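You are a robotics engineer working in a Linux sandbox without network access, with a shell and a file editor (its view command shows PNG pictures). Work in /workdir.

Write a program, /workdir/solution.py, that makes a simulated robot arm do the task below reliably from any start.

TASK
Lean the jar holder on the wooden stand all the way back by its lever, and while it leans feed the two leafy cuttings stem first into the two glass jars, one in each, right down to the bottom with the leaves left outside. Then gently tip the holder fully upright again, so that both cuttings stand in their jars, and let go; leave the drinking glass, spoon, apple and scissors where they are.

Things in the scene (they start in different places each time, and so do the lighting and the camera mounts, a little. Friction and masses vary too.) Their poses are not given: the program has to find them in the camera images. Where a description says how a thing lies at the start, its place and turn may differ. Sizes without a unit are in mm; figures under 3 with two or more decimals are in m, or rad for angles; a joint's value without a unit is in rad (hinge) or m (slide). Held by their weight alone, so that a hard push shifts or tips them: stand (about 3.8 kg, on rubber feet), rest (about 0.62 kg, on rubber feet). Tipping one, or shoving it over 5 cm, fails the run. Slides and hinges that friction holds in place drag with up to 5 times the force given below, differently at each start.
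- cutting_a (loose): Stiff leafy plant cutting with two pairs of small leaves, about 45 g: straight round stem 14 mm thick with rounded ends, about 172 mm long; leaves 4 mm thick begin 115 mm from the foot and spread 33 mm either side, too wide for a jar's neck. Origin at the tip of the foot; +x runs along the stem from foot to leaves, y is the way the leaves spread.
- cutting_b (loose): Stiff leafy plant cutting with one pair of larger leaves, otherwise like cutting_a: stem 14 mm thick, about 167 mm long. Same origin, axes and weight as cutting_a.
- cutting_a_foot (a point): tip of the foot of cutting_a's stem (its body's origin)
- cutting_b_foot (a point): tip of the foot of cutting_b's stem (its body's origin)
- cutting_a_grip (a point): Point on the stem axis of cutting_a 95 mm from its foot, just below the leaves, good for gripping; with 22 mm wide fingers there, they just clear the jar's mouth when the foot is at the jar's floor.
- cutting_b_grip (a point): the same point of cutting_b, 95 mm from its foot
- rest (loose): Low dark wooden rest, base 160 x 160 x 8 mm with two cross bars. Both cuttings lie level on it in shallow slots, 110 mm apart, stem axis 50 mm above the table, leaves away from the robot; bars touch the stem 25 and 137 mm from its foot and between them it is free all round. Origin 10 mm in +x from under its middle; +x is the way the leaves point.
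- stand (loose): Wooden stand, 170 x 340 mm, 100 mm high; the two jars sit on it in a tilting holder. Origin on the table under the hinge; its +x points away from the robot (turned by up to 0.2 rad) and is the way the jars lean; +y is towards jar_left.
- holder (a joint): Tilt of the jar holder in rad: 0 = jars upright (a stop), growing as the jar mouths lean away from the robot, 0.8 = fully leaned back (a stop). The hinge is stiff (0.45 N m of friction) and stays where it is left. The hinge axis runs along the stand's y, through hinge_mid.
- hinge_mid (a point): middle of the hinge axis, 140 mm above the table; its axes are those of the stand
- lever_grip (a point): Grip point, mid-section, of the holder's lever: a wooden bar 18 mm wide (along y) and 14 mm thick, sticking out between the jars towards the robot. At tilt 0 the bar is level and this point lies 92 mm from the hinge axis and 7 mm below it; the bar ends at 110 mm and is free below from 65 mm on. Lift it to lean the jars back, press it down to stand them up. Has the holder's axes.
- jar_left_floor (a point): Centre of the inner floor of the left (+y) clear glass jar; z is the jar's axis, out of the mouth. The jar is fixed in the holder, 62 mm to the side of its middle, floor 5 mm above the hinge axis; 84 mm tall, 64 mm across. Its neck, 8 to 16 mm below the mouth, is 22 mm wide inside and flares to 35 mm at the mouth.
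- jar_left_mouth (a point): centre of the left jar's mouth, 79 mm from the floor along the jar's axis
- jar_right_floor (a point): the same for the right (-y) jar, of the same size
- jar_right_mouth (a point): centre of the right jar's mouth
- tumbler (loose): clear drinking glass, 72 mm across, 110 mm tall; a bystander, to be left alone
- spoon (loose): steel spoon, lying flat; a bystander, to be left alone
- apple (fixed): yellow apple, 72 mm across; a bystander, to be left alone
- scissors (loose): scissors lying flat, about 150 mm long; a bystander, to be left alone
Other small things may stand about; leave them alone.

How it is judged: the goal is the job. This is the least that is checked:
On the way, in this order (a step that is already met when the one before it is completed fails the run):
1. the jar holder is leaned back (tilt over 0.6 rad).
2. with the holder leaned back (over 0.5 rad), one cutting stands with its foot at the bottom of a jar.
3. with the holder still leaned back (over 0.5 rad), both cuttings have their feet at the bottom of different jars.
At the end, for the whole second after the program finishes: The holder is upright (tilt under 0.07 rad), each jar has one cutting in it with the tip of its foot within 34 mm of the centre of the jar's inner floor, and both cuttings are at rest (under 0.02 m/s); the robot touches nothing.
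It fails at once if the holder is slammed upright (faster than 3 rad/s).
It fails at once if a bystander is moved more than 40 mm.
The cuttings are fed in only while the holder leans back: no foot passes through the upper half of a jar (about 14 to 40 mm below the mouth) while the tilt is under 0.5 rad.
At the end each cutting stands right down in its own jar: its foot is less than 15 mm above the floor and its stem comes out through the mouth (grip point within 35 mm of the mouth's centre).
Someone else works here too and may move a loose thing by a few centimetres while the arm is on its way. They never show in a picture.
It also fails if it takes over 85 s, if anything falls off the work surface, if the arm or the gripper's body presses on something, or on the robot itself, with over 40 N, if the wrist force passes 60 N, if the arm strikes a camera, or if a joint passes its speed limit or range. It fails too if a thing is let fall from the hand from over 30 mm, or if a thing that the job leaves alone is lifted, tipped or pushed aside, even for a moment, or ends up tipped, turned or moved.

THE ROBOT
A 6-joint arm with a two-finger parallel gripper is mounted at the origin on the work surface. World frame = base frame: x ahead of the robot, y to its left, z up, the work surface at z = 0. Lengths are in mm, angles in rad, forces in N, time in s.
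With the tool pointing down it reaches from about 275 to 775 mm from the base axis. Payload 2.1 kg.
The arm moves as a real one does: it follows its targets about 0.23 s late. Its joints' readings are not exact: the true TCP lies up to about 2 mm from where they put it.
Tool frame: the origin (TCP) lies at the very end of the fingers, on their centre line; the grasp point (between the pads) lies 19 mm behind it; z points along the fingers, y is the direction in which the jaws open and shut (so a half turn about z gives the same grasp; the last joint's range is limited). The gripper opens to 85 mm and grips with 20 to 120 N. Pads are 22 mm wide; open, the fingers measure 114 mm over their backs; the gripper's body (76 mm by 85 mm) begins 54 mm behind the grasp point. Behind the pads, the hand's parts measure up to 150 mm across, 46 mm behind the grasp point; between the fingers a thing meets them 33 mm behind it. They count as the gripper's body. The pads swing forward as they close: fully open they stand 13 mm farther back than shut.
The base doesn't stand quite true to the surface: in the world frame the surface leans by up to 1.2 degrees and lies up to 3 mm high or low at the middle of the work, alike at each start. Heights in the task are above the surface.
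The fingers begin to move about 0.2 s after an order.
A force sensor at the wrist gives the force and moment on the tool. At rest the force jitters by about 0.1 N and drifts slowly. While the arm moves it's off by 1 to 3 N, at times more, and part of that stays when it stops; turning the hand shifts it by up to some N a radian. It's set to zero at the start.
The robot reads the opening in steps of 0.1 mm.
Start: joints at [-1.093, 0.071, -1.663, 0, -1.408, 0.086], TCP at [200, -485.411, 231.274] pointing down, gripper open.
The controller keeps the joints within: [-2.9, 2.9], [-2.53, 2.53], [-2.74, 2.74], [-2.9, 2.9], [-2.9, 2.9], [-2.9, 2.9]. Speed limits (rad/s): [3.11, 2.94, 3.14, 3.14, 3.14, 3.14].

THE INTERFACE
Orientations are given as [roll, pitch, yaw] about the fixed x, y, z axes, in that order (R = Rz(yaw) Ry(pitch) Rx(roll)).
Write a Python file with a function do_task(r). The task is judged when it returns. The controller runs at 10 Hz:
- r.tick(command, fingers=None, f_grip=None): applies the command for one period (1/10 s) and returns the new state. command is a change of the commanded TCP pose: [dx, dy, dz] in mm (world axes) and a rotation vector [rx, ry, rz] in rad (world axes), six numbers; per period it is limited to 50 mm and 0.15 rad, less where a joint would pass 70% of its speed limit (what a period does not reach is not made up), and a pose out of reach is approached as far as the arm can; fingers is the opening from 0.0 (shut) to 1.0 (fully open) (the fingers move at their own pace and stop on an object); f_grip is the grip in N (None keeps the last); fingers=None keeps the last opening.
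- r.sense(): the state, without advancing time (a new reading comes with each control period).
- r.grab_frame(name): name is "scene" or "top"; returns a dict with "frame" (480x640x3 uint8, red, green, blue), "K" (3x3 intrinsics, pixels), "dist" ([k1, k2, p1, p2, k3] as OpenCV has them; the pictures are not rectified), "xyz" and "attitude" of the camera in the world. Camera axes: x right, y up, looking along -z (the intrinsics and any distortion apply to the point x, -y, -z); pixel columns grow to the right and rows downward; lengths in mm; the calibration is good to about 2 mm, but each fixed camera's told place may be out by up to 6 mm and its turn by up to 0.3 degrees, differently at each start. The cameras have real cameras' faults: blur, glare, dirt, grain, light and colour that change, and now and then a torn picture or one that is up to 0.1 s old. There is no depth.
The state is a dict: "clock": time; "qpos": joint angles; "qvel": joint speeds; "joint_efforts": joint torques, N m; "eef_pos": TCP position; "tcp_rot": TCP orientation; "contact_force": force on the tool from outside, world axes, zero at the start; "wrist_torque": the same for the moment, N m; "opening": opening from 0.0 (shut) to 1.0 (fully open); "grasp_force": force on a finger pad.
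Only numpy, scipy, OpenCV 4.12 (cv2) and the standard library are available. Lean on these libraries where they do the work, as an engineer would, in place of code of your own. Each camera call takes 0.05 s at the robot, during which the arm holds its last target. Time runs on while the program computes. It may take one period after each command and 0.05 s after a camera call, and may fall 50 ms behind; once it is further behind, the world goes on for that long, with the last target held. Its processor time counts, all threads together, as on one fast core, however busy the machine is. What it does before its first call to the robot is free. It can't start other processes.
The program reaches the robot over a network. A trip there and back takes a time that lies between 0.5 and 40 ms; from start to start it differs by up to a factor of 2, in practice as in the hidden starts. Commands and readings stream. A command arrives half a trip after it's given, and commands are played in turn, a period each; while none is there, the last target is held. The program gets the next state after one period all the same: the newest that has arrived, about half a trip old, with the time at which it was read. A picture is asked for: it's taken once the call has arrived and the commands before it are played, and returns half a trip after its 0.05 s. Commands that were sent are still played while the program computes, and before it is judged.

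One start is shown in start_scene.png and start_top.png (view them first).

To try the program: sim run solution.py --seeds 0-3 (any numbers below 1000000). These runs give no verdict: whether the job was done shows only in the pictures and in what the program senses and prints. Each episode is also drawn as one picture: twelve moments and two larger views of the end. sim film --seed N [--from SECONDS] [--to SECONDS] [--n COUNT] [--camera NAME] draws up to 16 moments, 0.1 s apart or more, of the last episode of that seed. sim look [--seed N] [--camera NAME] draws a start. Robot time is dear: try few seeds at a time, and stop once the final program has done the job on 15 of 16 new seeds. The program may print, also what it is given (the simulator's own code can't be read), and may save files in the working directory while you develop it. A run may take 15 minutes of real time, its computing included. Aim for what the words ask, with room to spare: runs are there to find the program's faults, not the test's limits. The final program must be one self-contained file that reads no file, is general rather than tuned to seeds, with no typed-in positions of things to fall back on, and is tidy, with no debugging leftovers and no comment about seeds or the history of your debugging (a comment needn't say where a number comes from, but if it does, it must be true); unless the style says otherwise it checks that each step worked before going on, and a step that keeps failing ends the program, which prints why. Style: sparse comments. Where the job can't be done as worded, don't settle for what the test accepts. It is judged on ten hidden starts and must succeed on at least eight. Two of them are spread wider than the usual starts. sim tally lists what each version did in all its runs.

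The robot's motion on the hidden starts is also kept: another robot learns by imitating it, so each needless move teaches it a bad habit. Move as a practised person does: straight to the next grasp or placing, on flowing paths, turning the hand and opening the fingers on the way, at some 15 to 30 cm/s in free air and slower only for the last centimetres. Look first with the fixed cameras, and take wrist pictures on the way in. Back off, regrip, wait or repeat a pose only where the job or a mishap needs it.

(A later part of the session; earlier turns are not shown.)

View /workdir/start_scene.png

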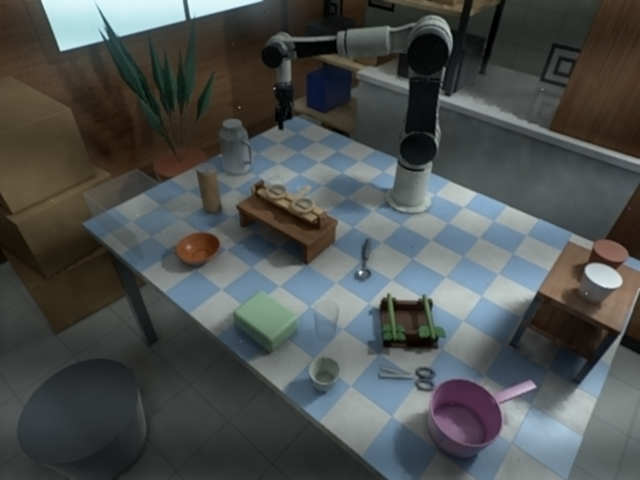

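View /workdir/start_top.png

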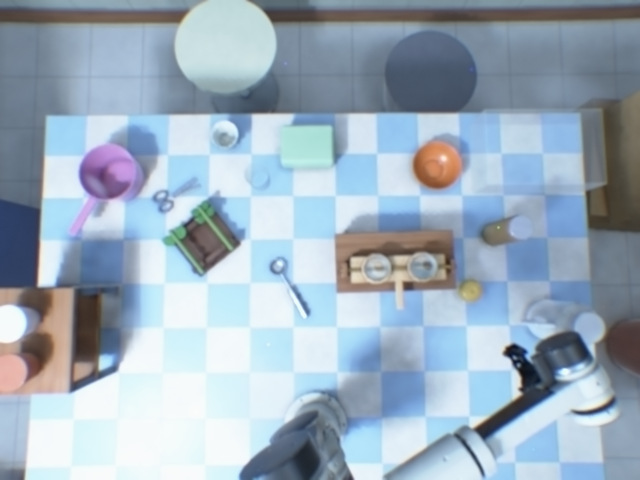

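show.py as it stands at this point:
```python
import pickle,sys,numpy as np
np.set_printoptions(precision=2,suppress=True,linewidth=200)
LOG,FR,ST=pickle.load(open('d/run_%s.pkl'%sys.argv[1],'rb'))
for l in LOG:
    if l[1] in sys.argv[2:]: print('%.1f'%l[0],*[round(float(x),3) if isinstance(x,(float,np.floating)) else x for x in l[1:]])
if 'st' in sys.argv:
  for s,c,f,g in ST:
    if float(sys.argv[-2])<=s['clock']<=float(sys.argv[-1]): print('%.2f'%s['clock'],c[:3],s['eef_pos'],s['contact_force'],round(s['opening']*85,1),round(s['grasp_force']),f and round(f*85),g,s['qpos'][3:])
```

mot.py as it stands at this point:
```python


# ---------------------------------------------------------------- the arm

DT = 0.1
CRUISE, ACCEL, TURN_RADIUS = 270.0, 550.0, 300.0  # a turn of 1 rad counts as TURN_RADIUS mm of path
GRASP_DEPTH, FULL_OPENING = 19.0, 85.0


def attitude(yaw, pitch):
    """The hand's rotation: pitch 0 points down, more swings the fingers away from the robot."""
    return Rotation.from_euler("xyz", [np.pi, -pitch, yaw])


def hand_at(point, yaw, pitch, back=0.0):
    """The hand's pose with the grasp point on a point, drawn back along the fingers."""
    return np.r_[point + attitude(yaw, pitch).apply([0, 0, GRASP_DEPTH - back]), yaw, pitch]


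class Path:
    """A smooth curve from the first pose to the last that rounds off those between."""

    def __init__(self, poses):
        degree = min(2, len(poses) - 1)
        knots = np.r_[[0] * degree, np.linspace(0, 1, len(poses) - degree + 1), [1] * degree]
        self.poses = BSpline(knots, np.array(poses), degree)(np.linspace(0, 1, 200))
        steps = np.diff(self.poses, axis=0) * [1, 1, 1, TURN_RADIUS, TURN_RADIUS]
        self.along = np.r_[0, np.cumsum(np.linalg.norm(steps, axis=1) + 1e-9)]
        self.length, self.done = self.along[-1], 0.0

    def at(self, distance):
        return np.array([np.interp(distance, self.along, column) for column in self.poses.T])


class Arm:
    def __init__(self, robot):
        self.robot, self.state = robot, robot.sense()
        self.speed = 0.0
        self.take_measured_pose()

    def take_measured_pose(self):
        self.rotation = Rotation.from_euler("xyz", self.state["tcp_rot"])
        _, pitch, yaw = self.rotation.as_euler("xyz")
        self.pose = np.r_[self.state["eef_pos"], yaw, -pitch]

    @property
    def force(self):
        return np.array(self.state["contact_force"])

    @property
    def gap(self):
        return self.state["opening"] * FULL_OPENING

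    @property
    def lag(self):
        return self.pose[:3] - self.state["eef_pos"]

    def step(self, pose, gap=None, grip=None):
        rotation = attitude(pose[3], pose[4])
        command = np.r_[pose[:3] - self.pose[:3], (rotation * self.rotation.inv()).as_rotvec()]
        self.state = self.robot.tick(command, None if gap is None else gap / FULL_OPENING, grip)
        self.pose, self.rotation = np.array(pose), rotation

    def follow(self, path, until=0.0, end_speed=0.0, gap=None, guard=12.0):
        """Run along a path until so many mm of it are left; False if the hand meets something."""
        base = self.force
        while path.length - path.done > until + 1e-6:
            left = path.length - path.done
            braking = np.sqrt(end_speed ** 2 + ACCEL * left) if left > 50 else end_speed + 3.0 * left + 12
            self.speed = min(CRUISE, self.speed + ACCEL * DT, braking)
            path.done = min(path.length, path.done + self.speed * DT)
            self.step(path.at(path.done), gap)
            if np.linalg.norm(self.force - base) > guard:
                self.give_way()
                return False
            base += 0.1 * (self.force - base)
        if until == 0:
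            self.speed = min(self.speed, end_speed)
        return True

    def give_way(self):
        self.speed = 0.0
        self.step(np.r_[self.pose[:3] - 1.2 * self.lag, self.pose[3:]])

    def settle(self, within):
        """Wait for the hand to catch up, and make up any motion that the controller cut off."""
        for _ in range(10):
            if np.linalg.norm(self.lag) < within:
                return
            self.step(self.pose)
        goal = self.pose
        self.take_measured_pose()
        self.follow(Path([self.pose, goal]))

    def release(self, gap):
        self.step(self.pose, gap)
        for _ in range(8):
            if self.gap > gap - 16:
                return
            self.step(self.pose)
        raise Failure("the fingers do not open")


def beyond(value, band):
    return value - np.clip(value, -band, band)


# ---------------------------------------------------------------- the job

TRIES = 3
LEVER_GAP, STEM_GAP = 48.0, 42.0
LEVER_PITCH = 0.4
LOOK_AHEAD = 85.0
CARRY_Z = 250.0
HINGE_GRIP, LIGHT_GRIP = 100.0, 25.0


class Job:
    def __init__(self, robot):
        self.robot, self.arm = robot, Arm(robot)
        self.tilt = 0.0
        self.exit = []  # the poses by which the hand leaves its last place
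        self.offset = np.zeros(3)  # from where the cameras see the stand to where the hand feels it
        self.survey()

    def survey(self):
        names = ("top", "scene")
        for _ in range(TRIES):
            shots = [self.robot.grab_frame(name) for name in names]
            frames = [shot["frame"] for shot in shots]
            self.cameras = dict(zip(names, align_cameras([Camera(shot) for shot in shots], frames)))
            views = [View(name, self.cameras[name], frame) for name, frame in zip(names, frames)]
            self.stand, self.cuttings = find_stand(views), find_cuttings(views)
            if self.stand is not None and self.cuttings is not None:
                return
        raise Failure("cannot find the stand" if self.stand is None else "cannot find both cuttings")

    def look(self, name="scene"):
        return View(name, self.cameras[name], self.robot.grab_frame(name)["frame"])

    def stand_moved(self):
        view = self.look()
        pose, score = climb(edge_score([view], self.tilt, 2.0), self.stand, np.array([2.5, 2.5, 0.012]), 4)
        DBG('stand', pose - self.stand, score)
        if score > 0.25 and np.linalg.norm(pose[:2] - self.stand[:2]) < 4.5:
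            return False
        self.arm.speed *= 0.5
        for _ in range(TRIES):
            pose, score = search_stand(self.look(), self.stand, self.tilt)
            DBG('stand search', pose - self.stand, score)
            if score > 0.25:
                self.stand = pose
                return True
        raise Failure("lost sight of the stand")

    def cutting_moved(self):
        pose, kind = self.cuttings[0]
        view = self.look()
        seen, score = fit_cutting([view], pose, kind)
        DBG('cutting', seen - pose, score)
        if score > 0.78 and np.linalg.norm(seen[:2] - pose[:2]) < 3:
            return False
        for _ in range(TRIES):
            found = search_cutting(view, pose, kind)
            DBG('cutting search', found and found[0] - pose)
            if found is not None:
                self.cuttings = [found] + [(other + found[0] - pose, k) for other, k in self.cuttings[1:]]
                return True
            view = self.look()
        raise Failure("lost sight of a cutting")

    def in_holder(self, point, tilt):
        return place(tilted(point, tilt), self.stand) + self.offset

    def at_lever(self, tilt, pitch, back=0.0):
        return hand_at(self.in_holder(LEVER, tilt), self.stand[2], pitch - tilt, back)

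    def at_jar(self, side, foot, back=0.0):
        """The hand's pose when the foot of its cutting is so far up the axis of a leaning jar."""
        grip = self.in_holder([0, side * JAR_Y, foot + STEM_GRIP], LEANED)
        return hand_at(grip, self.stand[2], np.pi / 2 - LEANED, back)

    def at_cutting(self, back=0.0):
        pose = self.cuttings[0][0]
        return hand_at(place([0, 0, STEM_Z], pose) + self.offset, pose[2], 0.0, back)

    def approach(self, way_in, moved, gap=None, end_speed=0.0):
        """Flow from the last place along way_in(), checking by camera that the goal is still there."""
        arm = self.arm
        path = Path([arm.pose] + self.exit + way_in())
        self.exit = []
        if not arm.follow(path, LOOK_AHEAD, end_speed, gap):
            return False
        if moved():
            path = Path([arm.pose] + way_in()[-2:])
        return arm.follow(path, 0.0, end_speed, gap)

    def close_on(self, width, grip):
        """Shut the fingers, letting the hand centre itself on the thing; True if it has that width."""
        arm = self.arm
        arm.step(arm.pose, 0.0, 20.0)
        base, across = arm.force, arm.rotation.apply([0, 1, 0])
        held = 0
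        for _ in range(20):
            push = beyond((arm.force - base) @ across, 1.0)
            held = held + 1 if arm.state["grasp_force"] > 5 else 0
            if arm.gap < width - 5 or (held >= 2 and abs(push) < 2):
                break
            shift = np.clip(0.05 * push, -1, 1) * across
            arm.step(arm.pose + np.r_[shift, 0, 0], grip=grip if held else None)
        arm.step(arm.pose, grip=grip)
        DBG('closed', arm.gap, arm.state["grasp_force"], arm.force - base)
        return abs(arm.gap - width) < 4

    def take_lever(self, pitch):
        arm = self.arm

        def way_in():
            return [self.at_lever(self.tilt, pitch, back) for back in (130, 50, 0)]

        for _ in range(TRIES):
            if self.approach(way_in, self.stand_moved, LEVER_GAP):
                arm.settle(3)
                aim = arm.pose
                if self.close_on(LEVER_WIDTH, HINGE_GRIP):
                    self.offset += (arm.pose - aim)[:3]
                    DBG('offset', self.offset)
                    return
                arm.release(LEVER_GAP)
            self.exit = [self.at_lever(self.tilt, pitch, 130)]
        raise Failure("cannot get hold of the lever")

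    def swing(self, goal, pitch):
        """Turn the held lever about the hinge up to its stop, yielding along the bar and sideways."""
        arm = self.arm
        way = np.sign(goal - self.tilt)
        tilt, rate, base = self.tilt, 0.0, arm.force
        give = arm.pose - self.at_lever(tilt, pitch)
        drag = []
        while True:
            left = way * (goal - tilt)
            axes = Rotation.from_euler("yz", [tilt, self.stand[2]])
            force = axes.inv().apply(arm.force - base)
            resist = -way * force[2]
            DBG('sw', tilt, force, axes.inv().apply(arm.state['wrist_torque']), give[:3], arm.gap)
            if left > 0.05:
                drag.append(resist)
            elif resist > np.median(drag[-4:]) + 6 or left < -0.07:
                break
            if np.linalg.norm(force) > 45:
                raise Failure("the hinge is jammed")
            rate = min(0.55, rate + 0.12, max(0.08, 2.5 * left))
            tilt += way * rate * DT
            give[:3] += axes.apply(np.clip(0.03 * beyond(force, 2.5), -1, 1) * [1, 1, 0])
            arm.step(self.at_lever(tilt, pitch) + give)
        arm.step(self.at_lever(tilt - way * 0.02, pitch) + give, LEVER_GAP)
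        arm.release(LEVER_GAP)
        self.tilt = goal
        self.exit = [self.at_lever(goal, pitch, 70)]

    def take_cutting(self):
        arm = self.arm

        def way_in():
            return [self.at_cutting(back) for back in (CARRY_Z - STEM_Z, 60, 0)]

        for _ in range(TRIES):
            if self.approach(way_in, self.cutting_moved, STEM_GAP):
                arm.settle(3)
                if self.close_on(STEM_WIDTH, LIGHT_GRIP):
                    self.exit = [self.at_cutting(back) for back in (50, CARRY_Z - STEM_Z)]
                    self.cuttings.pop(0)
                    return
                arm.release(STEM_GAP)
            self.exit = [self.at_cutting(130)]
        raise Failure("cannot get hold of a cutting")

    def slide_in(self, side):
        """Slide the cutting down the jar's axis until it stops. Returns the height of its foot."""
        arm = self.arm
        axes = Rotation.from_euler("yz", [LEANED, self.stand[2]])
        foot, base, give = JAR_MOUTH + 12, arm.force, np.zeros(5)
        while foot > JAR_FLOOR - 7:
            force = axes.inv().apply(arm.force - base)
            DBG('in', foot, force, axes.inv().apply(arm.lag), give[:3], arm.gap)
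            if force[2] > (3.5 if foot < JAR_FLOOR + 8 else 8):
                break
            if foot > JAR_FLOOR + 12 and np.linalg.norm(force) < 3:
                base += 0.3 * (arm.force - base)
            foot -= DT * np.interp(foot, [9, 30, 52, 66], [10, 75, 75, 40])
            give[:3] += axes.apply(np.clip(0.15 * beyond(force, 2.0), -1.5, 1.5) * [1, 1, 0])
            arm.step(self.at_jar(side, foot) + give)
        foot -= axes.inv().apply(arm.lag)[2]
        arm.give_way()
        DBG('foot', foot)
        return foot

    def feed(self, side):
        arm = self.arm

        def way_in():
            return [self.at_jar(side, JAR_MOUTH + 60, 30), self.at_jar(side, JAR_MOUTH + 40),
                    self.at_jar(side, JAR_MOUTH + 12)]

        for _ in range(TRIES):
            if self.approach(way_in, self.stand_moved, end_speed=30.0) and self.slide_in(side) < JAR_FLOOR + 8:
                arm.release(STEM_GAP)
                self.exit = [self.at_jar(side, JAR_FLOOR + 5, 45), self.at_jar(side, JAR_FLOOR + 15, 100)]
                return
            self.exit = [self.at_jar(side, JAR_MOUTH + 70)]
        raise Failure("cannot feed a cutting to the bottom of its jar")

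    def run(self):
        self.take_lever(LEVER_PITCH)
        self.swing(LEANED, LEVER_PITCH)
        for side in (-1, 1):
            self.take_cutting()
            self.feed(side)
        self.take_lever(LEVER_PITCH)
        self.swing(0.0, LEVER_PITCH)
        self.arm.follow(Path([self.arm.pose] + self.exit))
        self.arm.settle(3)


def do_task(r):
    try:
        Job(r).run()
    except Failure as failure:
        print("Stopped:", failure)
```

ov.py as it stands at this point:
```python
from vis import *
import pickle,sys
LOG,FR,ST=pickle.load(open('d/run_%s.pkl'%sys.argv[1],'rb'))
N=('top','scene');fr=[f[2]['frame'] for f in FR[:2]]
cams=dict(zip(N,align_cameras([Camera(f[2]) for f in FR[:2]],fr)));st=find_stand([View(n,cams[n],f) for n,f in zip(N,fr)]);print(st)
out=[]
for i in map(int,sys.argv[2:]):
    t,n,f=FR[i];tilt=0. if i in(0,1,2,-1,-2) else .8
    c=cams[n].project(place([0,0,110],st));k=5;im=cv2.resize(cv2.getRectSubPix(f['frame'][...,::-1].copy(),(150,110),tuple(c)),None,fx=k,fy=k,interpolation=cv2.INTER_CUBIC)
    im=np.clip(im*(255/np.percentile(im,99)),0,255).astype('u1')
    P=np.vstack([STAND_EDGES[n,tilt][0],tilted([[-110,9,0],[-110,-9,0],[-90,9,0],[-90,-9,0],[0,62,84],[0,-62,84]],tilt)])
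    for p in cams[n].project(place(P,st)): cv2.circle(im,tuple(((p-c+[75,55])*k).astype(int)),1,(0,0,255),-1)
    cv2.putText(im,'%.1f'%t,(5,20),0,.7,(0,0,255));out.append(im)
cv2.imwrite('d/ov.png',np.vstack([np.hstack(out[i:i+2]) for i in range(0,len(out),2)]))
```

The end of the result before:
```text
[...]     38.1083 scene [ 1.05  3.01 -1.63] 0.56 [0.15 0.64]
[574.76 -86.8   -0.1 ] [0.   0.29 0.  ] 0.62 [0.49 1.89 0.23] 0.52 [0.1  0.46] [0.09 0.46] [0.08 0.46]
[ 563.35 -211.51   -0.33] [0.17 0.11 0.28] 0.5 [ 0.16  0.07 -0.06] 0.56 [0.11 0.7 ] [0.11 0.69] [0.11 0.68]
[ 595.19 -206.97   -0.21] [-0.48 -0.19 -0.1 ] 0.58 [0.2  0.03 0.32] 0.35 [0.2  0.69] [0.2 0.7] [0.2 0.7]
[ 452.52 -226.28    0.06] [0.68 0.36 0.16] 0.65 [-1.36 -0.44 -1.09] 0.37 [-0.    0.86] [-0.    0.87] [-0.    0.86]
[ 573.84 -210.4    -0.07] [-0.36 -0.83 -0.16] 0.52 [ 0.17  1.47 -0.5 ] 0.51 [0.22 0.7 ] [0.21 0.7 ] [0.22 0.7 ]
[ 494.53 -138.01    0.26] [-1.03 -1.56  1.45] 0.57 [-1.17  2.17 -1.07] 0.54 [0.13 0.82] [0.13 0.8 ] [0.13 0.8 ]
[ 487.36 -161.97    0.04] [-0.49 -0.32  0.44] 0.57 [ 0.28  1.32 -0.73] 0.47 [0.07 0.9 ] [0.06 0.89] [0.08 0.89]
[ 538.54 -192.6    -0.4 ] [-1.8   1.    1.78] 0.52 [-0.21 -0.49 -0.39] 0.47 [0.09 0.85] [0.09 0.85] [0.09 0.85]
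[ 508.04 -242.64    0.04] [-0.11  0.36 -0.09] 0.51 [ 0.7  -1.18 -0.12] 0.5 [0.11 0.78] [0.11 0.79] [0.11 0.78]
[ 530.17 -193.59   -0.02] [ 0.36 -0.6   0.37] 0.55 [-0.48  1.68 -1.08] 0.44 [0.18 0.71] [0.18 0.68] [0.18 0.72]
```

```bash
cd /workdir; python3 - <<'E'
s=open('mot.py').read()
def rep(a,b):
    global s
    assert a in s,a
    s=s.replace(a,b)
rep('''            if self.stand is not None and self.cuttings is not None:
                return
''','''            if self.stand is not None and self.cuttings is not None:
                self.tilt = read_tilt(views[1], self.stand, np.arange(0, 0.45, 0.01))[0]
                DBG('survey', self.stand, self.tilt, *self.cuttings)
                return
''')
rep("        self.tilt = 0.0\n","")
rep("climb(edge_score([view], self.tilt, 2.0), self.stand, np.array([2.5, 2.5, 0.012]), 4)","polish_stand([view], self.stand)")
rep("self.stand[:2]) < 4.5","self.stand[:2]) < 6")
rep("search_stand(self.look(), self.stand, self.tilt)","search_stand(self.look(), self.stand)")
rep("HINGE_GRIP, LIGHT_GRIP = 100.0","HINGE_GRIP, LIGHT_GRIP = 120.0")
rep("GRASP_DEPTH, FULL_OPENING = 19.0, 85.0","GRASP_DEPTH, SENSOR_DEPTH, FULL_OPENING = 19.0, 170.0, 85.0")
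rep("arm.settle(3)\n                aim","arm.settle(5)\n                aim")
rep("arm.settle(3)\n                if","arm.settle(5)\n                if")
rep('''        base, across = arm.force, arm.rotation.apply([0, 1, 0])
''','''        base, across = arm.force, arm.rotation.apply([0, 1, 0])
        self.unloaded = base
''')
rep('''    def step(self''','''    def moment_about(self, point, bias):
        """The outside moment on the hand about a point, in N m, with a force bias taken out."""
        fingers = Rotation.from_euler("xyz", self.state["tcp_rot"]).apply([0, 0, 1])
        sensor = self.state["eef_pos"] - SENSOR_DEPTH * fingers
        return self.state["wrist_torque"] + np.cross(sensor - point, self.force - bias) / 1000

    def step(self''')
a=s.index('    def swing');b=s.index('    def take_cutting')
s=s[:a]+'''    def swing(self, goal, pitch):
        """Turn the held lever about the hinge until the stop is felt.

        The hand yields to any net force, so that it mostly twists the lever and the stand stays put."""
        arm = self.arm
        way = np.sign(goal - self.tilt)
        hinge = self.in_holder([0, 0, 0], 0.0)
        tilt, rate, drag = self.tilt, 0.0, []
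        give = np.zeros(3)
        while True:
            left = way * (goal - tilt)
            axes = Rotation.from_euler("yz", [tilt, self.stand[2]])
            force = axes.inv().apply(arm.force - self.unloaded)
            resist = -way * axes.inv().apply(arm.moment_about(hinge, self.unloaded))[1]
            DBG('sw', tilt, pitch + Rotation.from_euler('xyz', arm.state['tcp_rot']).as_euler('xyz')[1], resist, force, give, arm.gap)
            if len(drag) > 8 and left < 0.15 and resist > np.median(drag[-6:]) + 0.4:
                break
            if left < -0.08:
                break
            if np.linalg.norm(force) > 45:
                raise Failure("the hinge is jammed")
            drag.append(resist)
            rate = min(0.55, rate + 0.12, max(0.06, 2.5 * left))
            tilt += way * rate * DT
            give = np.clip(give + axes.apply(np.clip(0.025 * beyond(force, 1.5), -1, 1)), -6, 6)
            arm.step(self.at_lever(tilt, pitch) + np.r_[give, 0, 0])
        arm.step(self.at_lever(tilt - way * 0.3 * rate, pitch) + np.r_[give, 0, 0], LEVER_GAP)
        arm.release(LEVER_GAP)
        self.tilt = goal
        self.exit = [self.at_lever(goal, pitch, 70)]

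'''+s[b:]
open('mot.py','w').write(s)
E
cat vis.py mot.py devtail.py > dev.py; sim run dev.py --seeds 4-7
```

```text
seed 4: ran (38.59 s, 0.23 s of it while the program computed)
  peaks (forces smoothed over 0.04 s; joint_speed as a share of its limit): {'wrist_N': 18.61, 'joint_speed': 0.33}
  printed:
    key 447577
    0.0 survey [ 530.53 -193.64   -0.02] 0.18 (array([560.87, 180.76,  -0.03]), 1) (array([566.46, 290.41,  -0.04]), 0)
    2.6 stand [-0.48  0.84 -0.01] 0.51
    4.5 closed 15.97 117.25 [-4.78  0.5   9.3 ]
    4.5 offset [-0.03 -1.55  0.  ]
    9.6 cutting [-0.69 -1.15 -0.01] 0.93
    11.3 closed 12.99 24.37 [-0.25  0.37  4.2 ]
    13.9 stand [ 0.84  3.33 -0.02] 0.49
    17.1 foot 7.71
    20.5 cutting [0.82 0.67 0.01] 0.92
    22.3 closed 12.99 24.3 [-0.22  0.07  2.57]
    24.9 stand [ 0.79  3.23 -0.02] 0.46
    28.1 foot 7.38
    30.4 stand [ 0.05  3.04 -0.01] 0.44
    32.5 closed 15.87 118.09 [1.5  0.81 4.78]
    32.5 offset [-0.01 -0.53  0.  ]
seed 5: ran (38.11 s, 0.28 s of it while the program computed)
  peaks (forces smoothed over 0.04 s; joint_speed as a share of its limit): {'wrist_N': 19.0, 'joint_speed': 0.37}
  printed:
    key 434677
    0.0 survey [ 487.47 -161.82    0.04] 0.06 (array([476.29, 197.98,  -0.01]), 0) (array([477.35, 307.85,  -0.02]), 1)
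    2.6 stand [ 0.51  1.41 -0.  ] 0.47
    4.4 closed 16.19 116.74 [-7.89 -2.87 10.53]
    4.4 offset [ 0.   -0.03  0.  ]
    9.2 cutting [ 0.67 -0.16  0.01] 0.9
    11.0 closed 12.99 24.31 [-0.59 -0.05  3.19]
    13.6 stand [ 3.52  3.23 -0.  ] 0.39
    16.7 foot 8.56
    20.1 cutting [-0.49  0.26  0.01] 0.95
    21.9 closed 12.99 24.3 [-1.08 -2.12  3.16]
    24.5 stand [ 3.2   3.2  -0.01] 0.38
    27.7 foot 7.51
    30.1 stand [ 3.71  3.71 -0.01] 0.38
    31.9 closed 15.87 117.09 [1.61 0.28 3.33]
    31.9 offset [ 0.   -0.03  0.  ]
seed 6: ran (38.58 s, 0.33 s of it while the program computed)
  peaks (forces smoothed over 0.04 s; joint_speed as a share of its limit): {'wrist_N': 18.11, 'joint_speed': 0.48}
  printed:
    key 426703
    0.0 survey [ 452.19 -225.87    0.07] 0.0 (array([567.82, 115.98,  -0.48]), 0) (array([619.41, 213.29,  -0.48]), 1)
    2.6 stand [-0.83 -0.55 -0.01] 0.43
    4.8 closed 16.29 116.74 [-6.55 -0.34  8.44]
    4.8 offset [-0.08  1.17  0.  ]
    9.9 cutting [-0.88 -1.08  0.03] 0.9
    11.7 closed 12.99 24.3 [-0.    0.61  2.42]
    14.2 stand [ 1.2   1.32 -0.02] 0.38
    17.3 foot 7.41
    20.7 cutting [ 0.   -0.49  0.02] 0.95
    22.5 closed 12.99 24.29 [-0.07 -0.56  2.52]
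    25.0 stand [ 0.36  1.68 -0.03] 0.37
    28.3 foot 6.43
    30.7 stand [ 1.91  0.48 -0.  ] 0.37
    32.4 closed 15.87 117.08 [ 2.94 -1.23  3.48]
    32.4 offset [-0.08  1.17  0.  ]
seed 7: ran (30.91 s, 0.36 s of it while the program computed)
  peaks (forces smoothed over 0.04 s; joint_speed as a share of its limit): {'wrist_N': 15.83, 'joint_speed': 0.22}
  printed:
    Stopped: lost sight of the stand
    key 415850
    0.0 survey [ 594.98 -206.87   -0.21] 0.19 (array([467.23, 329.34,   0.4 ]), 1) (array([424.83, 431.35,   0.4 ]), 0)
    2.7 stand [0.6 0.  0. ] 0.34
    4.5 closed 15.66 117.01 [-6.21 -1.52  9.87]
    4.5 offset [-0.02 -0.1   0.  ]
    11.0 cutting [ 0.43 -0.23 -0.  ] 0.96
    12.8 closed 12.99 24.37 [-0.26  0.06  3.55]
    16.3 stand [ 2.05  5.24 -0.02] 0.3
    19.7 foot 4.38
    23.8 cutting [-0.67  0.98  0.  ] 0.93
    25.6 closed 12.99 24.3 [ 0.44 -0.6   3.96]
    29.1 stand [ 3.35  5.24 -0.01] 0.22
    29.1 stand search [-33.98   9.51   0.18] 0.21
    29.1 stand search [-25.68  22.52  -0.16] 0.22
    29.1 stand search [-48.83  35.    -0.21] 0.21
seed 4 drawn, picture: /workdir/pics/film_18_4.png
seed 5 drawn, picture: /workdir/pics/film_18_5.png
seed 6 drawn, picture: /workdir/pics/film_18_6.png
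seed 7 drawn, picture: /workdir/pics/film_18_7.png
4 run
```

```bash
cd /workdir; for k in 447577 434677 426703 415850; do echo $k; python3 show.py $k sw | awk 'NR%2==0 || $3>0.7 || $3<0.05'; done; python3 - <<'E'
s=open('ov.py').read().replace("STAND_EDGES[n,tilt]","STAND_EDGES[n]");open('ov.py','w').write(s)
E
python3 ov.py 415850 0 1 4 6 -2 -1
```

View /workdir/d/ov.png

```text
447577
4.7 sw 0.192 0.179 -0.738 [-6.39  1.18  8.14] [-0.09  0.    0.19] 15.975
4.8 sw 0.252 0.191 0.634 [ 5.98  1.03 -2.4 ] [-0.18  0.    0.38] 15.868
5.0 sw 0.355 0.241 0.824 [ 5.91  0.98 -3.91] [ 0.01 -0.    0.24] 15.868
5.2 sw 0.465 0.332 0.689 [ 1.34  0.04 -2.72] [ 0.12 -0.    0.09] 15.868
5.5 sw 0.575 0.439 0.896 [-4.12  0.63 -2.66] [ 0.06 -0.    0.05] 15.868
5.7 sw 0.673 0.549 0.68 [-5.93  2.13 -1.2 ] [-0.08  0.    0.11] 15.868
5.8 sw 0.704 0.601 0.557 [-8.25  2.02 -0.12] [-0.17  0.02  0.18] 15.868
5.8 sw 0.728 0.647 0.831 [-10.24   2.03  -0.79] [-0.3   0.03  0.29] 15.868
6.0 sw 0.746 0.684 0.772 [-9.38  1.85 -0.42] [-0.46  0.05  0.43] 15.868
6.0 sw 0.76 0.713 0.653 [-7.31  2.07  0.1 ] [-0.61  0.06  0.57] 15.868
6.2 sw 0.77 0.734 0.751 [-5.37  1.66 -0.33] [-0.71  0.08  0.67] 15.868
6.2 sw 0.777 0.75 0.841 [-4.49  1.73 -0.5 ] [-0.78  0.08  0.74] 15.868
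6.3 sw 0.783 0.762 0.953 [-2.23  1.67 -1.47] [-0.83  0.09  0.79] 15.868
6.5 sw 0.789 0.771 0.888 [ 0.71  2.05 -1.64] [-0.85  0.1   0.8 ] 15.868
6.5 sw 0.795 0.778 0.887 [ 2.94  2.34 -1.64] [-0.85  0.11  0.8 ] 15.868
6.7 sw 0.801 0.785 0.956 [ 4.38  2.62 -1.81] [-0.83  0.13  0.77] 15.868
6.8 sw 0.807 0.791 1.023 [ 5.71  3.05 -2.09] [-0.78  0.16  0.71] 15.868
6.8 sw 0.813 0.797 1.02 [ 6.58  3.47 -1.96] [-0.72  0.19  0.63] 15.868
7.0 sw 0.819 0.803 0.967 [ 6.99  3.7  -1.4 ] [-0.64  0.24  0.53] 15.868
7.0 sw 0.825 0.81 1.406 [ 8.07  3.35 -4.89] [-0.54  0.3   0.43] 15.868
32.5 sw 0.8 0.799 0.072 [-2.39  0.84  4.39] [0. 0. 0.] 15.868
32.6 sw 0.788 0.799 0.161 [-2.95 -0.28  5.18] [ 0.04 -0.    0.07] 15.868
32.7 sw 0.764 0.797 0.615 [-4.86 -0.06  8.06] [ 0.08 -0.    0.16] 15.868
32.8 sw 0.728 0.788 0.598 [-6.91 -0.12  8.5 ] [ 0.13 -0.    0.33] 15.868
33.0 sw 0.625 0.739 0.613 [-6.8  -0.42  8.37] [ 0.14 -0.    0.77] 15.868
33.2 sw 0.515 0.649 0.579 [-2.29 -0.84  6.09] [ 0.15 -0.    1.16] 15.868
33.4 sw 0.405 0.542 0.706 [ 1.72 -1.48  4.16] [ 0.24 -0.    1.37] 15.868
33.6 sw 0.295 0.433 0.533 [ 0.91 -1.58  3.06] [ 0.28 -0.01  1.46] 15.868
33.8 sw 0.185 0.323 0.733 [ 1.71 -2.17  2.21] [ 0.32 -0.02  1.54] 15.868
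34.0 sw 0.104 0.215 0.629 [ 1.89 -4.11  0.79] [ 0.33 -0.06  1.59] 15.868
34.2 sw 0.059 0.128 0.722 [ 4.27 -3.66  0.04] [ 0.39 -0.18  1.58] 15.868
34.3 sw 0.044 0.097 0.701 [ 4.69 -3.24 -0.25] [ 0.46 -0.24  1.58] 15.868
34.4 sw 0.033 0.073 0.571 [ 3.92 -2.6  -0.47] [ 0.53 -0.28  1.57] 15.868
34.5 sw 0.025 0.055 0.74 [ 4.04 -2.31  0.41] [ 0.59 -0.31  1.57] 15.868
34.6 sw 0.019 0.042 0.83 [ 3.66 -2.19  1.03] [ 0.66 -0.33  1.57] 15.868
34.7 sw 0.013 0.031 0.719 [ 2.86 -2.61  0.85] [ 0.71 -0.35  1.57] 15.868
34.8 sw 0.007 0.023 0.662 [ 2.2 -2.5  0.8] [ 0.74 -0.38  1.57] 15.868
34.9 sw 0.001 0.016 0.727 [ 1.77 -3.65  1.38] [ 0.76 -0.4   1.57] 15.868
35.0 sw -0.005 0.01 0.809 [ 1.88 -3.76  1.58] [ 0.77 -0.46  1.57] 15.868
35.1 sw -0.011 0.004 0.808 [ 1.66 -3.86  1.55] [ 0.78 -0.51  1.57] 15.868
35.2 sw -0.017 -0.002 0.855 [ 1.67 -4.05  1.69] [ 0.78 -0.57  1.57] 15.868
35.3 sw -0.023 -0.008 0.728 [ 1.18 -4.1   1.22] [ 0.78 -0.64  1.58] 15.868
35.4 sw -0.029 -0.014 0.801 [ 0.96 -3.65  1.81] [ 0.78 -0.7   1.58] 15.868
35.5 sw -0.035 -0.02 1.791 [-4.17 -1.68 10.59] [ 0.78 -0.75  1.59] 15.868
434677
4.5 sw 0.072 0.06 -1.261 [-8.88 -2.46  9.99] [-0.16 -0.03  0.22] 16.188
4.7 sw 0.132 0.068 0.793 [ 7.09 -5.44 -6.93] [-0.36 -0.11  0.51] 16.188
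4.9 sw 0.235 0.115 0.955 [ 6.76 -5.18 -7.5 ] [-0.13 -0.29  0.19] 16.081
5.1 sw 0.345 0.202 0.674 [ 3.26 -6.36 -5.44] [ 0.04 -0.48 -0.15] 16.081
5.3 sw 0.455 0.309 0.78 [-1.76 -4.32 -4.92] [ 0.03 -0.71 -0.34] 16.081
5.5 sw 0.565 0.419 0.773 [-4.4  -2.24 -4.35] [-0.1  -0.84 -0.45] 16.081
5.7 sw 0.665 0.53 0.683 [-6.25  0.05 -3.09] [-0.33 -0.87 -0.46] 16.081
5.9 sw 0.724 0.632 0.809 [-10.29   0.34  -2.59] [-0.6  -0.88 -0.32] 16.081
6.0 sw 0.743 0.672 0.709 [-9.4   0.32 -2.27] [-0.78 -0.89 -0.19] 16.081
6.1 sw 0.757 0.703 0.721 [-8.25  0.58 -2.08] [-0.94 -0.9  -0.07] 16.081
6.2 sw 0.768 0.727 0.922 [-6.88  0.33 -2.77] [-1.07 -0.9   0.03] 16.081
6.3 sw 0.776 0.745 0.878 [-4.64  0.02 -2.71] [-1.19 -0.91  0.1 ] 16.081
6.4 sw 0.782 0.759 0.866 [-2.58 -0.   -2.8 ] [-1.27 -0.91  0.14] 16.081
6.5 sw 0.788 0.769 0.89 [-0.48  0.21 -3.2 ] [-1.31 -0.91  0.13] 16.081
6.6 sw 0.794 0.777 1.233 [ 3.1   0.69 -6.68] [-1.34 -0.91  0.1 ] 16.081
6.7 sw 0.8 0.783 1.598 [ 5.46  0.46 -7.87] [-1.4  -0.92 -0.02] 16.081
31.9 sw 0.8 0.799 0.051 [-1.26  0.21  3.48] [0. 0. 0.] 15.868
32.0 sw 0.788 0.799 0.042 [-1.61 -0.56  3.58] [0.04 0.   0.03] 15.868
32.1 sw 0.764 0.798 0.59 [-5.81  0.02  8.41] [0.07 0.   0.07] 15.868
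32.2 sw 0.728 0.79 0.987 [-7.26  0.52 10.59] [0.11 0.   0.27] 15.868
32.4 sw 0.625 0.744 0.999 [-7.9   0.56 11.14] [0.19 0.01 0.84] 15.868
32.6 sw 0.515 0.657 1.105 [-4.2   0.45 10.13] [0.21 0.01 1.4 ] 15.868
32.8 sw 0.405 0.551 1.048 [-0.65  0.05  7.17] [0.3  0.01 1.77] 15.868
33.0 sw 0.295 0.442 0.955 [-1.42 -0.54  6.19] [0.39 0.02 2.  ] 15.868
33.2 sw 0.185 0.333 0.959 [-3.29 -1.65  6.17] [0.44 0.02 2.22] 15.868
33.4 sw 0.104 0.224 0.893 [-5.   -2.89  6.11] [0.38 0.   2.46] 15.868
33.6 sw 0.059 0.135 1.045 [-1.9  -1.42  4.35] [ 0.26 -0.06  2.68] 15.868
33.7 sw 0.044 0.102 1.041 [-1.45 -1.44  3.88] [ 0.25 -0.06  2.75] 15.868
33.8 sw 0.033 0.077 0.935 [-2.74 -2.27  4.28] [ 0.26 -0.06  2.81] 15.868
33.9 sw 0.025 0.058 0.94 [-3.  -1.8  4.6] [ 0.23 -0.08  2.88] 15.868
34.0 sw 0.019 0.044 1.031 [-2.96 -1.28  5.13] [ 0.19 -0.09  2.96] 15.868
34.1 sw 0.013 0.033 0.97 [-2.65 -0.99  4.51] [ 0.16 -0.09  3.05] 15.868
34.2 sw 0.007 0.025 0.944 [-2.69 -1.01  4.27] [ 0.13 -0.09  3.12] 15.868
34.3 sw 0.001 0.018 0.99 [-2.36 -1.06  4.23] [ 0.1  -0.09  3.19] 15.868
34.4 sw -0.005 0.011 0.879 [-2.13 -1.69  3.53] [ 0.08 -0.09  3.26] 15.868
34.5 sw -0.011 0.005 0.972 [-1.29 -1.58  3.62] [ 0.06 -0.1   3.31] 15.868
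34.6 sw -0.017 -0.002 0.94 [-0.73 -1.98  3.07] [ 0.06 -0.1   3.37] 15.868
34.7 sw -0.023 -0.008 0.938 [-0.39 -1.93  2.88] [ 0.06 -0.11  3.4 ] 15.868
34.8 sw -0.029 -0.014 0.943 [ 0.29 -2.33  2.46] [ 0.06 -0.12  3.44] 15.868
34.9 sw -0.035 -0.02 0.962 [ 0.33 -2.19  2.67] [ 0.06 -0.14  3.46] 15.868
35.0 sw -0.041 -0.026 1.72 [-3.67 -0.46 10.08] [ 0.06 -0.16  3.49] 15.868
426703
4.8 sw 0.0 0.0 -1.095 [-6.56  0.09  8.44] [0. 0. 0.] 16.294
4.9 sw 0.012 -0.0 -1.007 [-6.4  -0.53  7.71] [-0.13 -0.01  0.17] 16.188
5.0 sw 0.036 0.001 -0.622 [-2.34 -0.75  4.84] [-0.25 -0.02  0.33] 16.188
5.1 sw 0.072 0.01 0.808 [ 7.69 -5.51 -7.41] [-0.26 -0.02  0.41] 16.188
5.3 sw 0.175 0.058 0.992 [ 6.77 -7.16 -8.65] [ 0.02 -0.21  0.07] 16.188
5.5 sw 0.285 0.147 0.608 [ 1.2  -8.29 -6.21] [ 0.19 -0.51 -0.31] 16.188
5.7 sw 0.395 0.254 0.673 [-5.77 -6.56 -4.41] [ 0.13 -0.86 -0.5 ] 16.188
5.9 sw 0.505 0.364 0.821 [-8.63 -2.86 -4.29] [-0.18 -1.09 -0.51] 16.188
6.1 sw 0.615 0.474 0.915 [-10.29  -0.88  -3.66] [-0.56 -1.15 -0.42] 16.188
6.3 sw 0.696 0.583 0.869 [-11.29   0.76  -2.51] [-0.96 -1.18 -0.26] 16.188
6.4 sw 0.722 0.631 0.923 [-11.86   0.97  -2.58] [-1.17 -1.19 -0.12] 16.188
6.5 sw 0.741 0.671 0.934 [-11.24   0.9   -2.42] [-1.38 -1.2   0.03] 16.188
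6.6 sw 0.756 0.702 1.005 [-10.18   0.53  -2.21] [-1.57 -1.22  0.17] 16.188
6.7 sw 0.767 0.726 1.027 [-8.06  0.68 -2.22] [-1.74 -1.23  0.31] 16.188
6.8 sw 0.775 0.744 1.025 [-5.57  0.73 -2.39] [-1.88 -1.23  0.41] 16.188
6.9 sw 0.781 0.758 1.069 [-3.87  0.13 -2.42] [-1.96 -1.24  0.47] 16.188
7.0 sw 0.787 0.768 1.141 [-2.01  1.02 -2.72] [-2.02 -1.24  0.49] 16.188
7.1 sw 0.793 0.776 1.228 [ 0.47  2.02 -3.71] [-2.05 -1.25  0.48] 16.188
7.2 sw 0.799 0.783 1.796 [ 4.52  1.22 -8.62] [-2.09 -1.24  0.44] 16.188
32.4 sw 0.8 0.799 0.308 [-0.51 -1.42  4.47] [0. 0. 0.] 15.868
32.5 sw 0.788 0.799 0.356 [-0.85 -1.98  4.73] [0.05 0.   0.05] 15.868
32.6 sw 0.764 0.798 0.964 [-5.13 -1.38 10.47] [ 0.11 -0.    0.11] 15.868
32.7 sw 0.728 0.789 1.171 [-5.98 -1.15 11.16] [0.2  0.   0.33] 15.868
32.8 sw 0.68 0.771 1.256 [-5.98 -0.63 11.55] [0.28 0.01 0.59] 15.868
33.0 sw 0.57 0.701 1.199 [-4.83 -0.29 10.98] [0.4  0.01 1.13] 15.868
33.2 sw 0.46 0.6 1.097 [-0.84 -1.45  8.27] [0.56 0.02 1.56] 15.868
33.4 sw 0.35 0.492 1.064 [ 1.18 -2.47  5.38] [0.69 0.03 1.85] 15.868
33.6 sw 0.24 0.382 1.127 [ 0.58 -3.06  4.95] [ 0.76 -0.01  2.03] 15.868
33.8 sw 0.139 0.273 1.388 [ 0.99 -3.07  4.55] [ 0.8 -0.1  2.2] 15.868
34.0 sw 0.078 0.171 1.266 [ 2.26 -1.96  3.3 ] [ 0.84 -0.19  2.35] 15.868
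34.2 sw 0.044 0.1 1.217 [ 3.65 -1.3   2.25] [ 0.92 -0.21  2.41] 15.868
34.3 sw 0.033 0.075 1.2 [ 3.67 -1.08  1.96] [ 0.97 -0.2   2.43] 15.868
34.4 sw 0.025 0.057 1.305 [ 3.08 -0.7   3.18] [ 1.02 -0.2   2.44] 15.868
34.5 sw 0.019 0.043 1.209 [ 2.1  -0.74  3.15] [ 1.06 -0.2   2.48] 15.868
34.6 sw 0.013 0.032 1.25 [ 1.77 -1.25  3.3 ] [ 1.08 -0.2   2.52] 15.868
34.7 sw 0.007 0.024 1.332 [ 1.36 -0.84  3.68] [ 1.09 -0.2   2.56] 15.868
34.8 sw 0.001 0.017 1.264 [ 0.7  -1.71  3.32] [ 1.09 -0.2   2.62] 15.868
34.9 sw -0.005 0.011 1.264 [ 0.67 -1.29  3.07] [ 1.09 -0.2   2.66] 15.868
35.0 sw -0.011 0.004 1.33 [ 0.67 -1.19  3.18] [ 1.09 -0.2   2.7 ] 15.868
35.1 sw -0.017 -0.002 1.338 [ 0.8  -1.34  2.89] [ 1.09 -0.2   2.74] 15.868
35.2 sw -0.023 -0.008 1.363 [ 0.62 -1.35  3.03] [ 1.09 -0.2   2.78] 15.868
35.3 sw -0.029 -0.014 1.309 [ 0.45 -1.35  2.64] [ 1.09 -0.2   2.82] 15.868
35.4 sw -0.035 -0.02 1.287 [ 0.51 -1.28  2.25] [ 1.09 -0.2   2.85] 15.868
35.5 sw -0.041 -0.026 2.107 [-3.    0.5   9.99] [ 1.08 -0.2   2.86] 15.868
415850
4.6 sw 0.202 0.19 -0.992 [-7.71 -2.74  8.37] [-0.12 -0.01  0.2 ] 15.655
4.8 sw 0.262 0.201 1.016 [ 8.08 -2.86 -6.3 ] [-0.25 -0.07  0.4 ] 15.655
5.0 sw 0.365 0.251 0.882 [ 7.28 -1.99 -4.62] [-0.02 -0.19  0.09] 15.655
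5.2 sw 0.475 0.342 0.833 [ 0.45 -2.25 -3.6 ] [ 0.1  -0.22 -0.12] 15.655
5.4 sw 0.585 0.45 0.848 [-6.94 -0.79 -2.77] [-0.01 -0.22 -0.17] 15.655
5.6 sw 0.679 0.559 0.885 [-10.99   0.57  -2.58] [-0.31 -0.16 -0.03] 15.655
5.7 sw 0.709 0.611 0.766 [-13.49  -0.1   -1.5 ] [-0.51 -0.11  0.1 ] 15.655
5.8 sw 0.732 0.655 0.935 [-16.22   0.23  -0.58] [-0.73 -0.07  0.29] 15.655
5.9 sw 0.749 0.69 0.84 [-14.65   0.59   0.36] [-1.   -0.01  0.54] 15.655
6.0 sw 0.762 0.717 0.947 [-12.48  -0.31   0.3 ] [-1.24  0.04  0.76] 15.655
6.1 sw 0.771 0.737 0.922 [-9.21 -0.34  0.49] [-1.43  0.08  0.95] 15.655
6.2 sw 0.778 0.752 1.019 [-6.76  0.07  0.37] [-1.57  0.11  1.09] 15.655
6.3 sw 0.784 0.763 1.099 [-5.   -0.51  0.68] [-1.66  0.13  1.18] 15.655
6.4 sw 0.79 0.772 1.083 [-1.77  0.04  0.51] [-1.72  0.14  1.24] 15.655
6.5 sw 0.796 0.779 1.183 [0.63 0.29 0.55] [-1.72  0.14  1.25] 15.655
6.6 sw 0.802 0.785 1.19 [3.35 0.43 0.54] [-1.72  0.14  1.25] 15.655
6.7 sw 0.808 0.792 1.197 [5.21 0.74 0.85] [-1.69  0.13  1.21] 15.655
6.8 sw 0.814 0.798 1.234 [6.6  0.78 1.04] [-1.63  0.12  1.15] 15.655
6.9 sw 0.82 0.804 1.242 [7.21 0.99 1.16] [-1.54  0.1   1.05] 15.655
7.0 sw 0.826 0.81 1.255 [6.11 1.19 1.44] [-1.45  0.08  0.95] 15.655
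7.1 sw 0.832 0.816 1.286 [6.06 1.45 1.28] [-1.37  0.07  0.86] 15.655
7.2 sw 0.838 0.823 1.211 [5.92 1.84 1.79] [-1.3   0.05  0.78] 15.655
7.3 sw 0.844 0.829 1.216 [5.11 2.61 1.94] [-1.22  0.04  0.7 ] 15.655
7.4 sw 0.85 0.835 1.214 [4.34 3.4  1.7 ] [-1.15  0.06  0.64] 15.655
7.5 sw 0.856 0.842 1.183 [3.25 3.45 1.71] [-1.09  0.09  0.59] 15.655
7.6 sw 0.862 0.848 1.21 [1.52 3.72 1.75] [-1.04  0.13  0.56] 15.655
7.7 sw 0.868 0.854 1.154 [0.32 4.14 1.67] [-1.03  0.19  0.57] 15.655
7.8 sw 0.874 0.86 1.079 [-0.79  4.14  1.65] [-1.01  0.25  0.57] 15.655
7.9 sw 0.88 0.866 1.152 [-2.91  4.21  1.6 ] [-0.99  0.32  0.57] 15.655
[ 5.94980928e+02 -2.06870080e+02 -2.07613120e-01]
```

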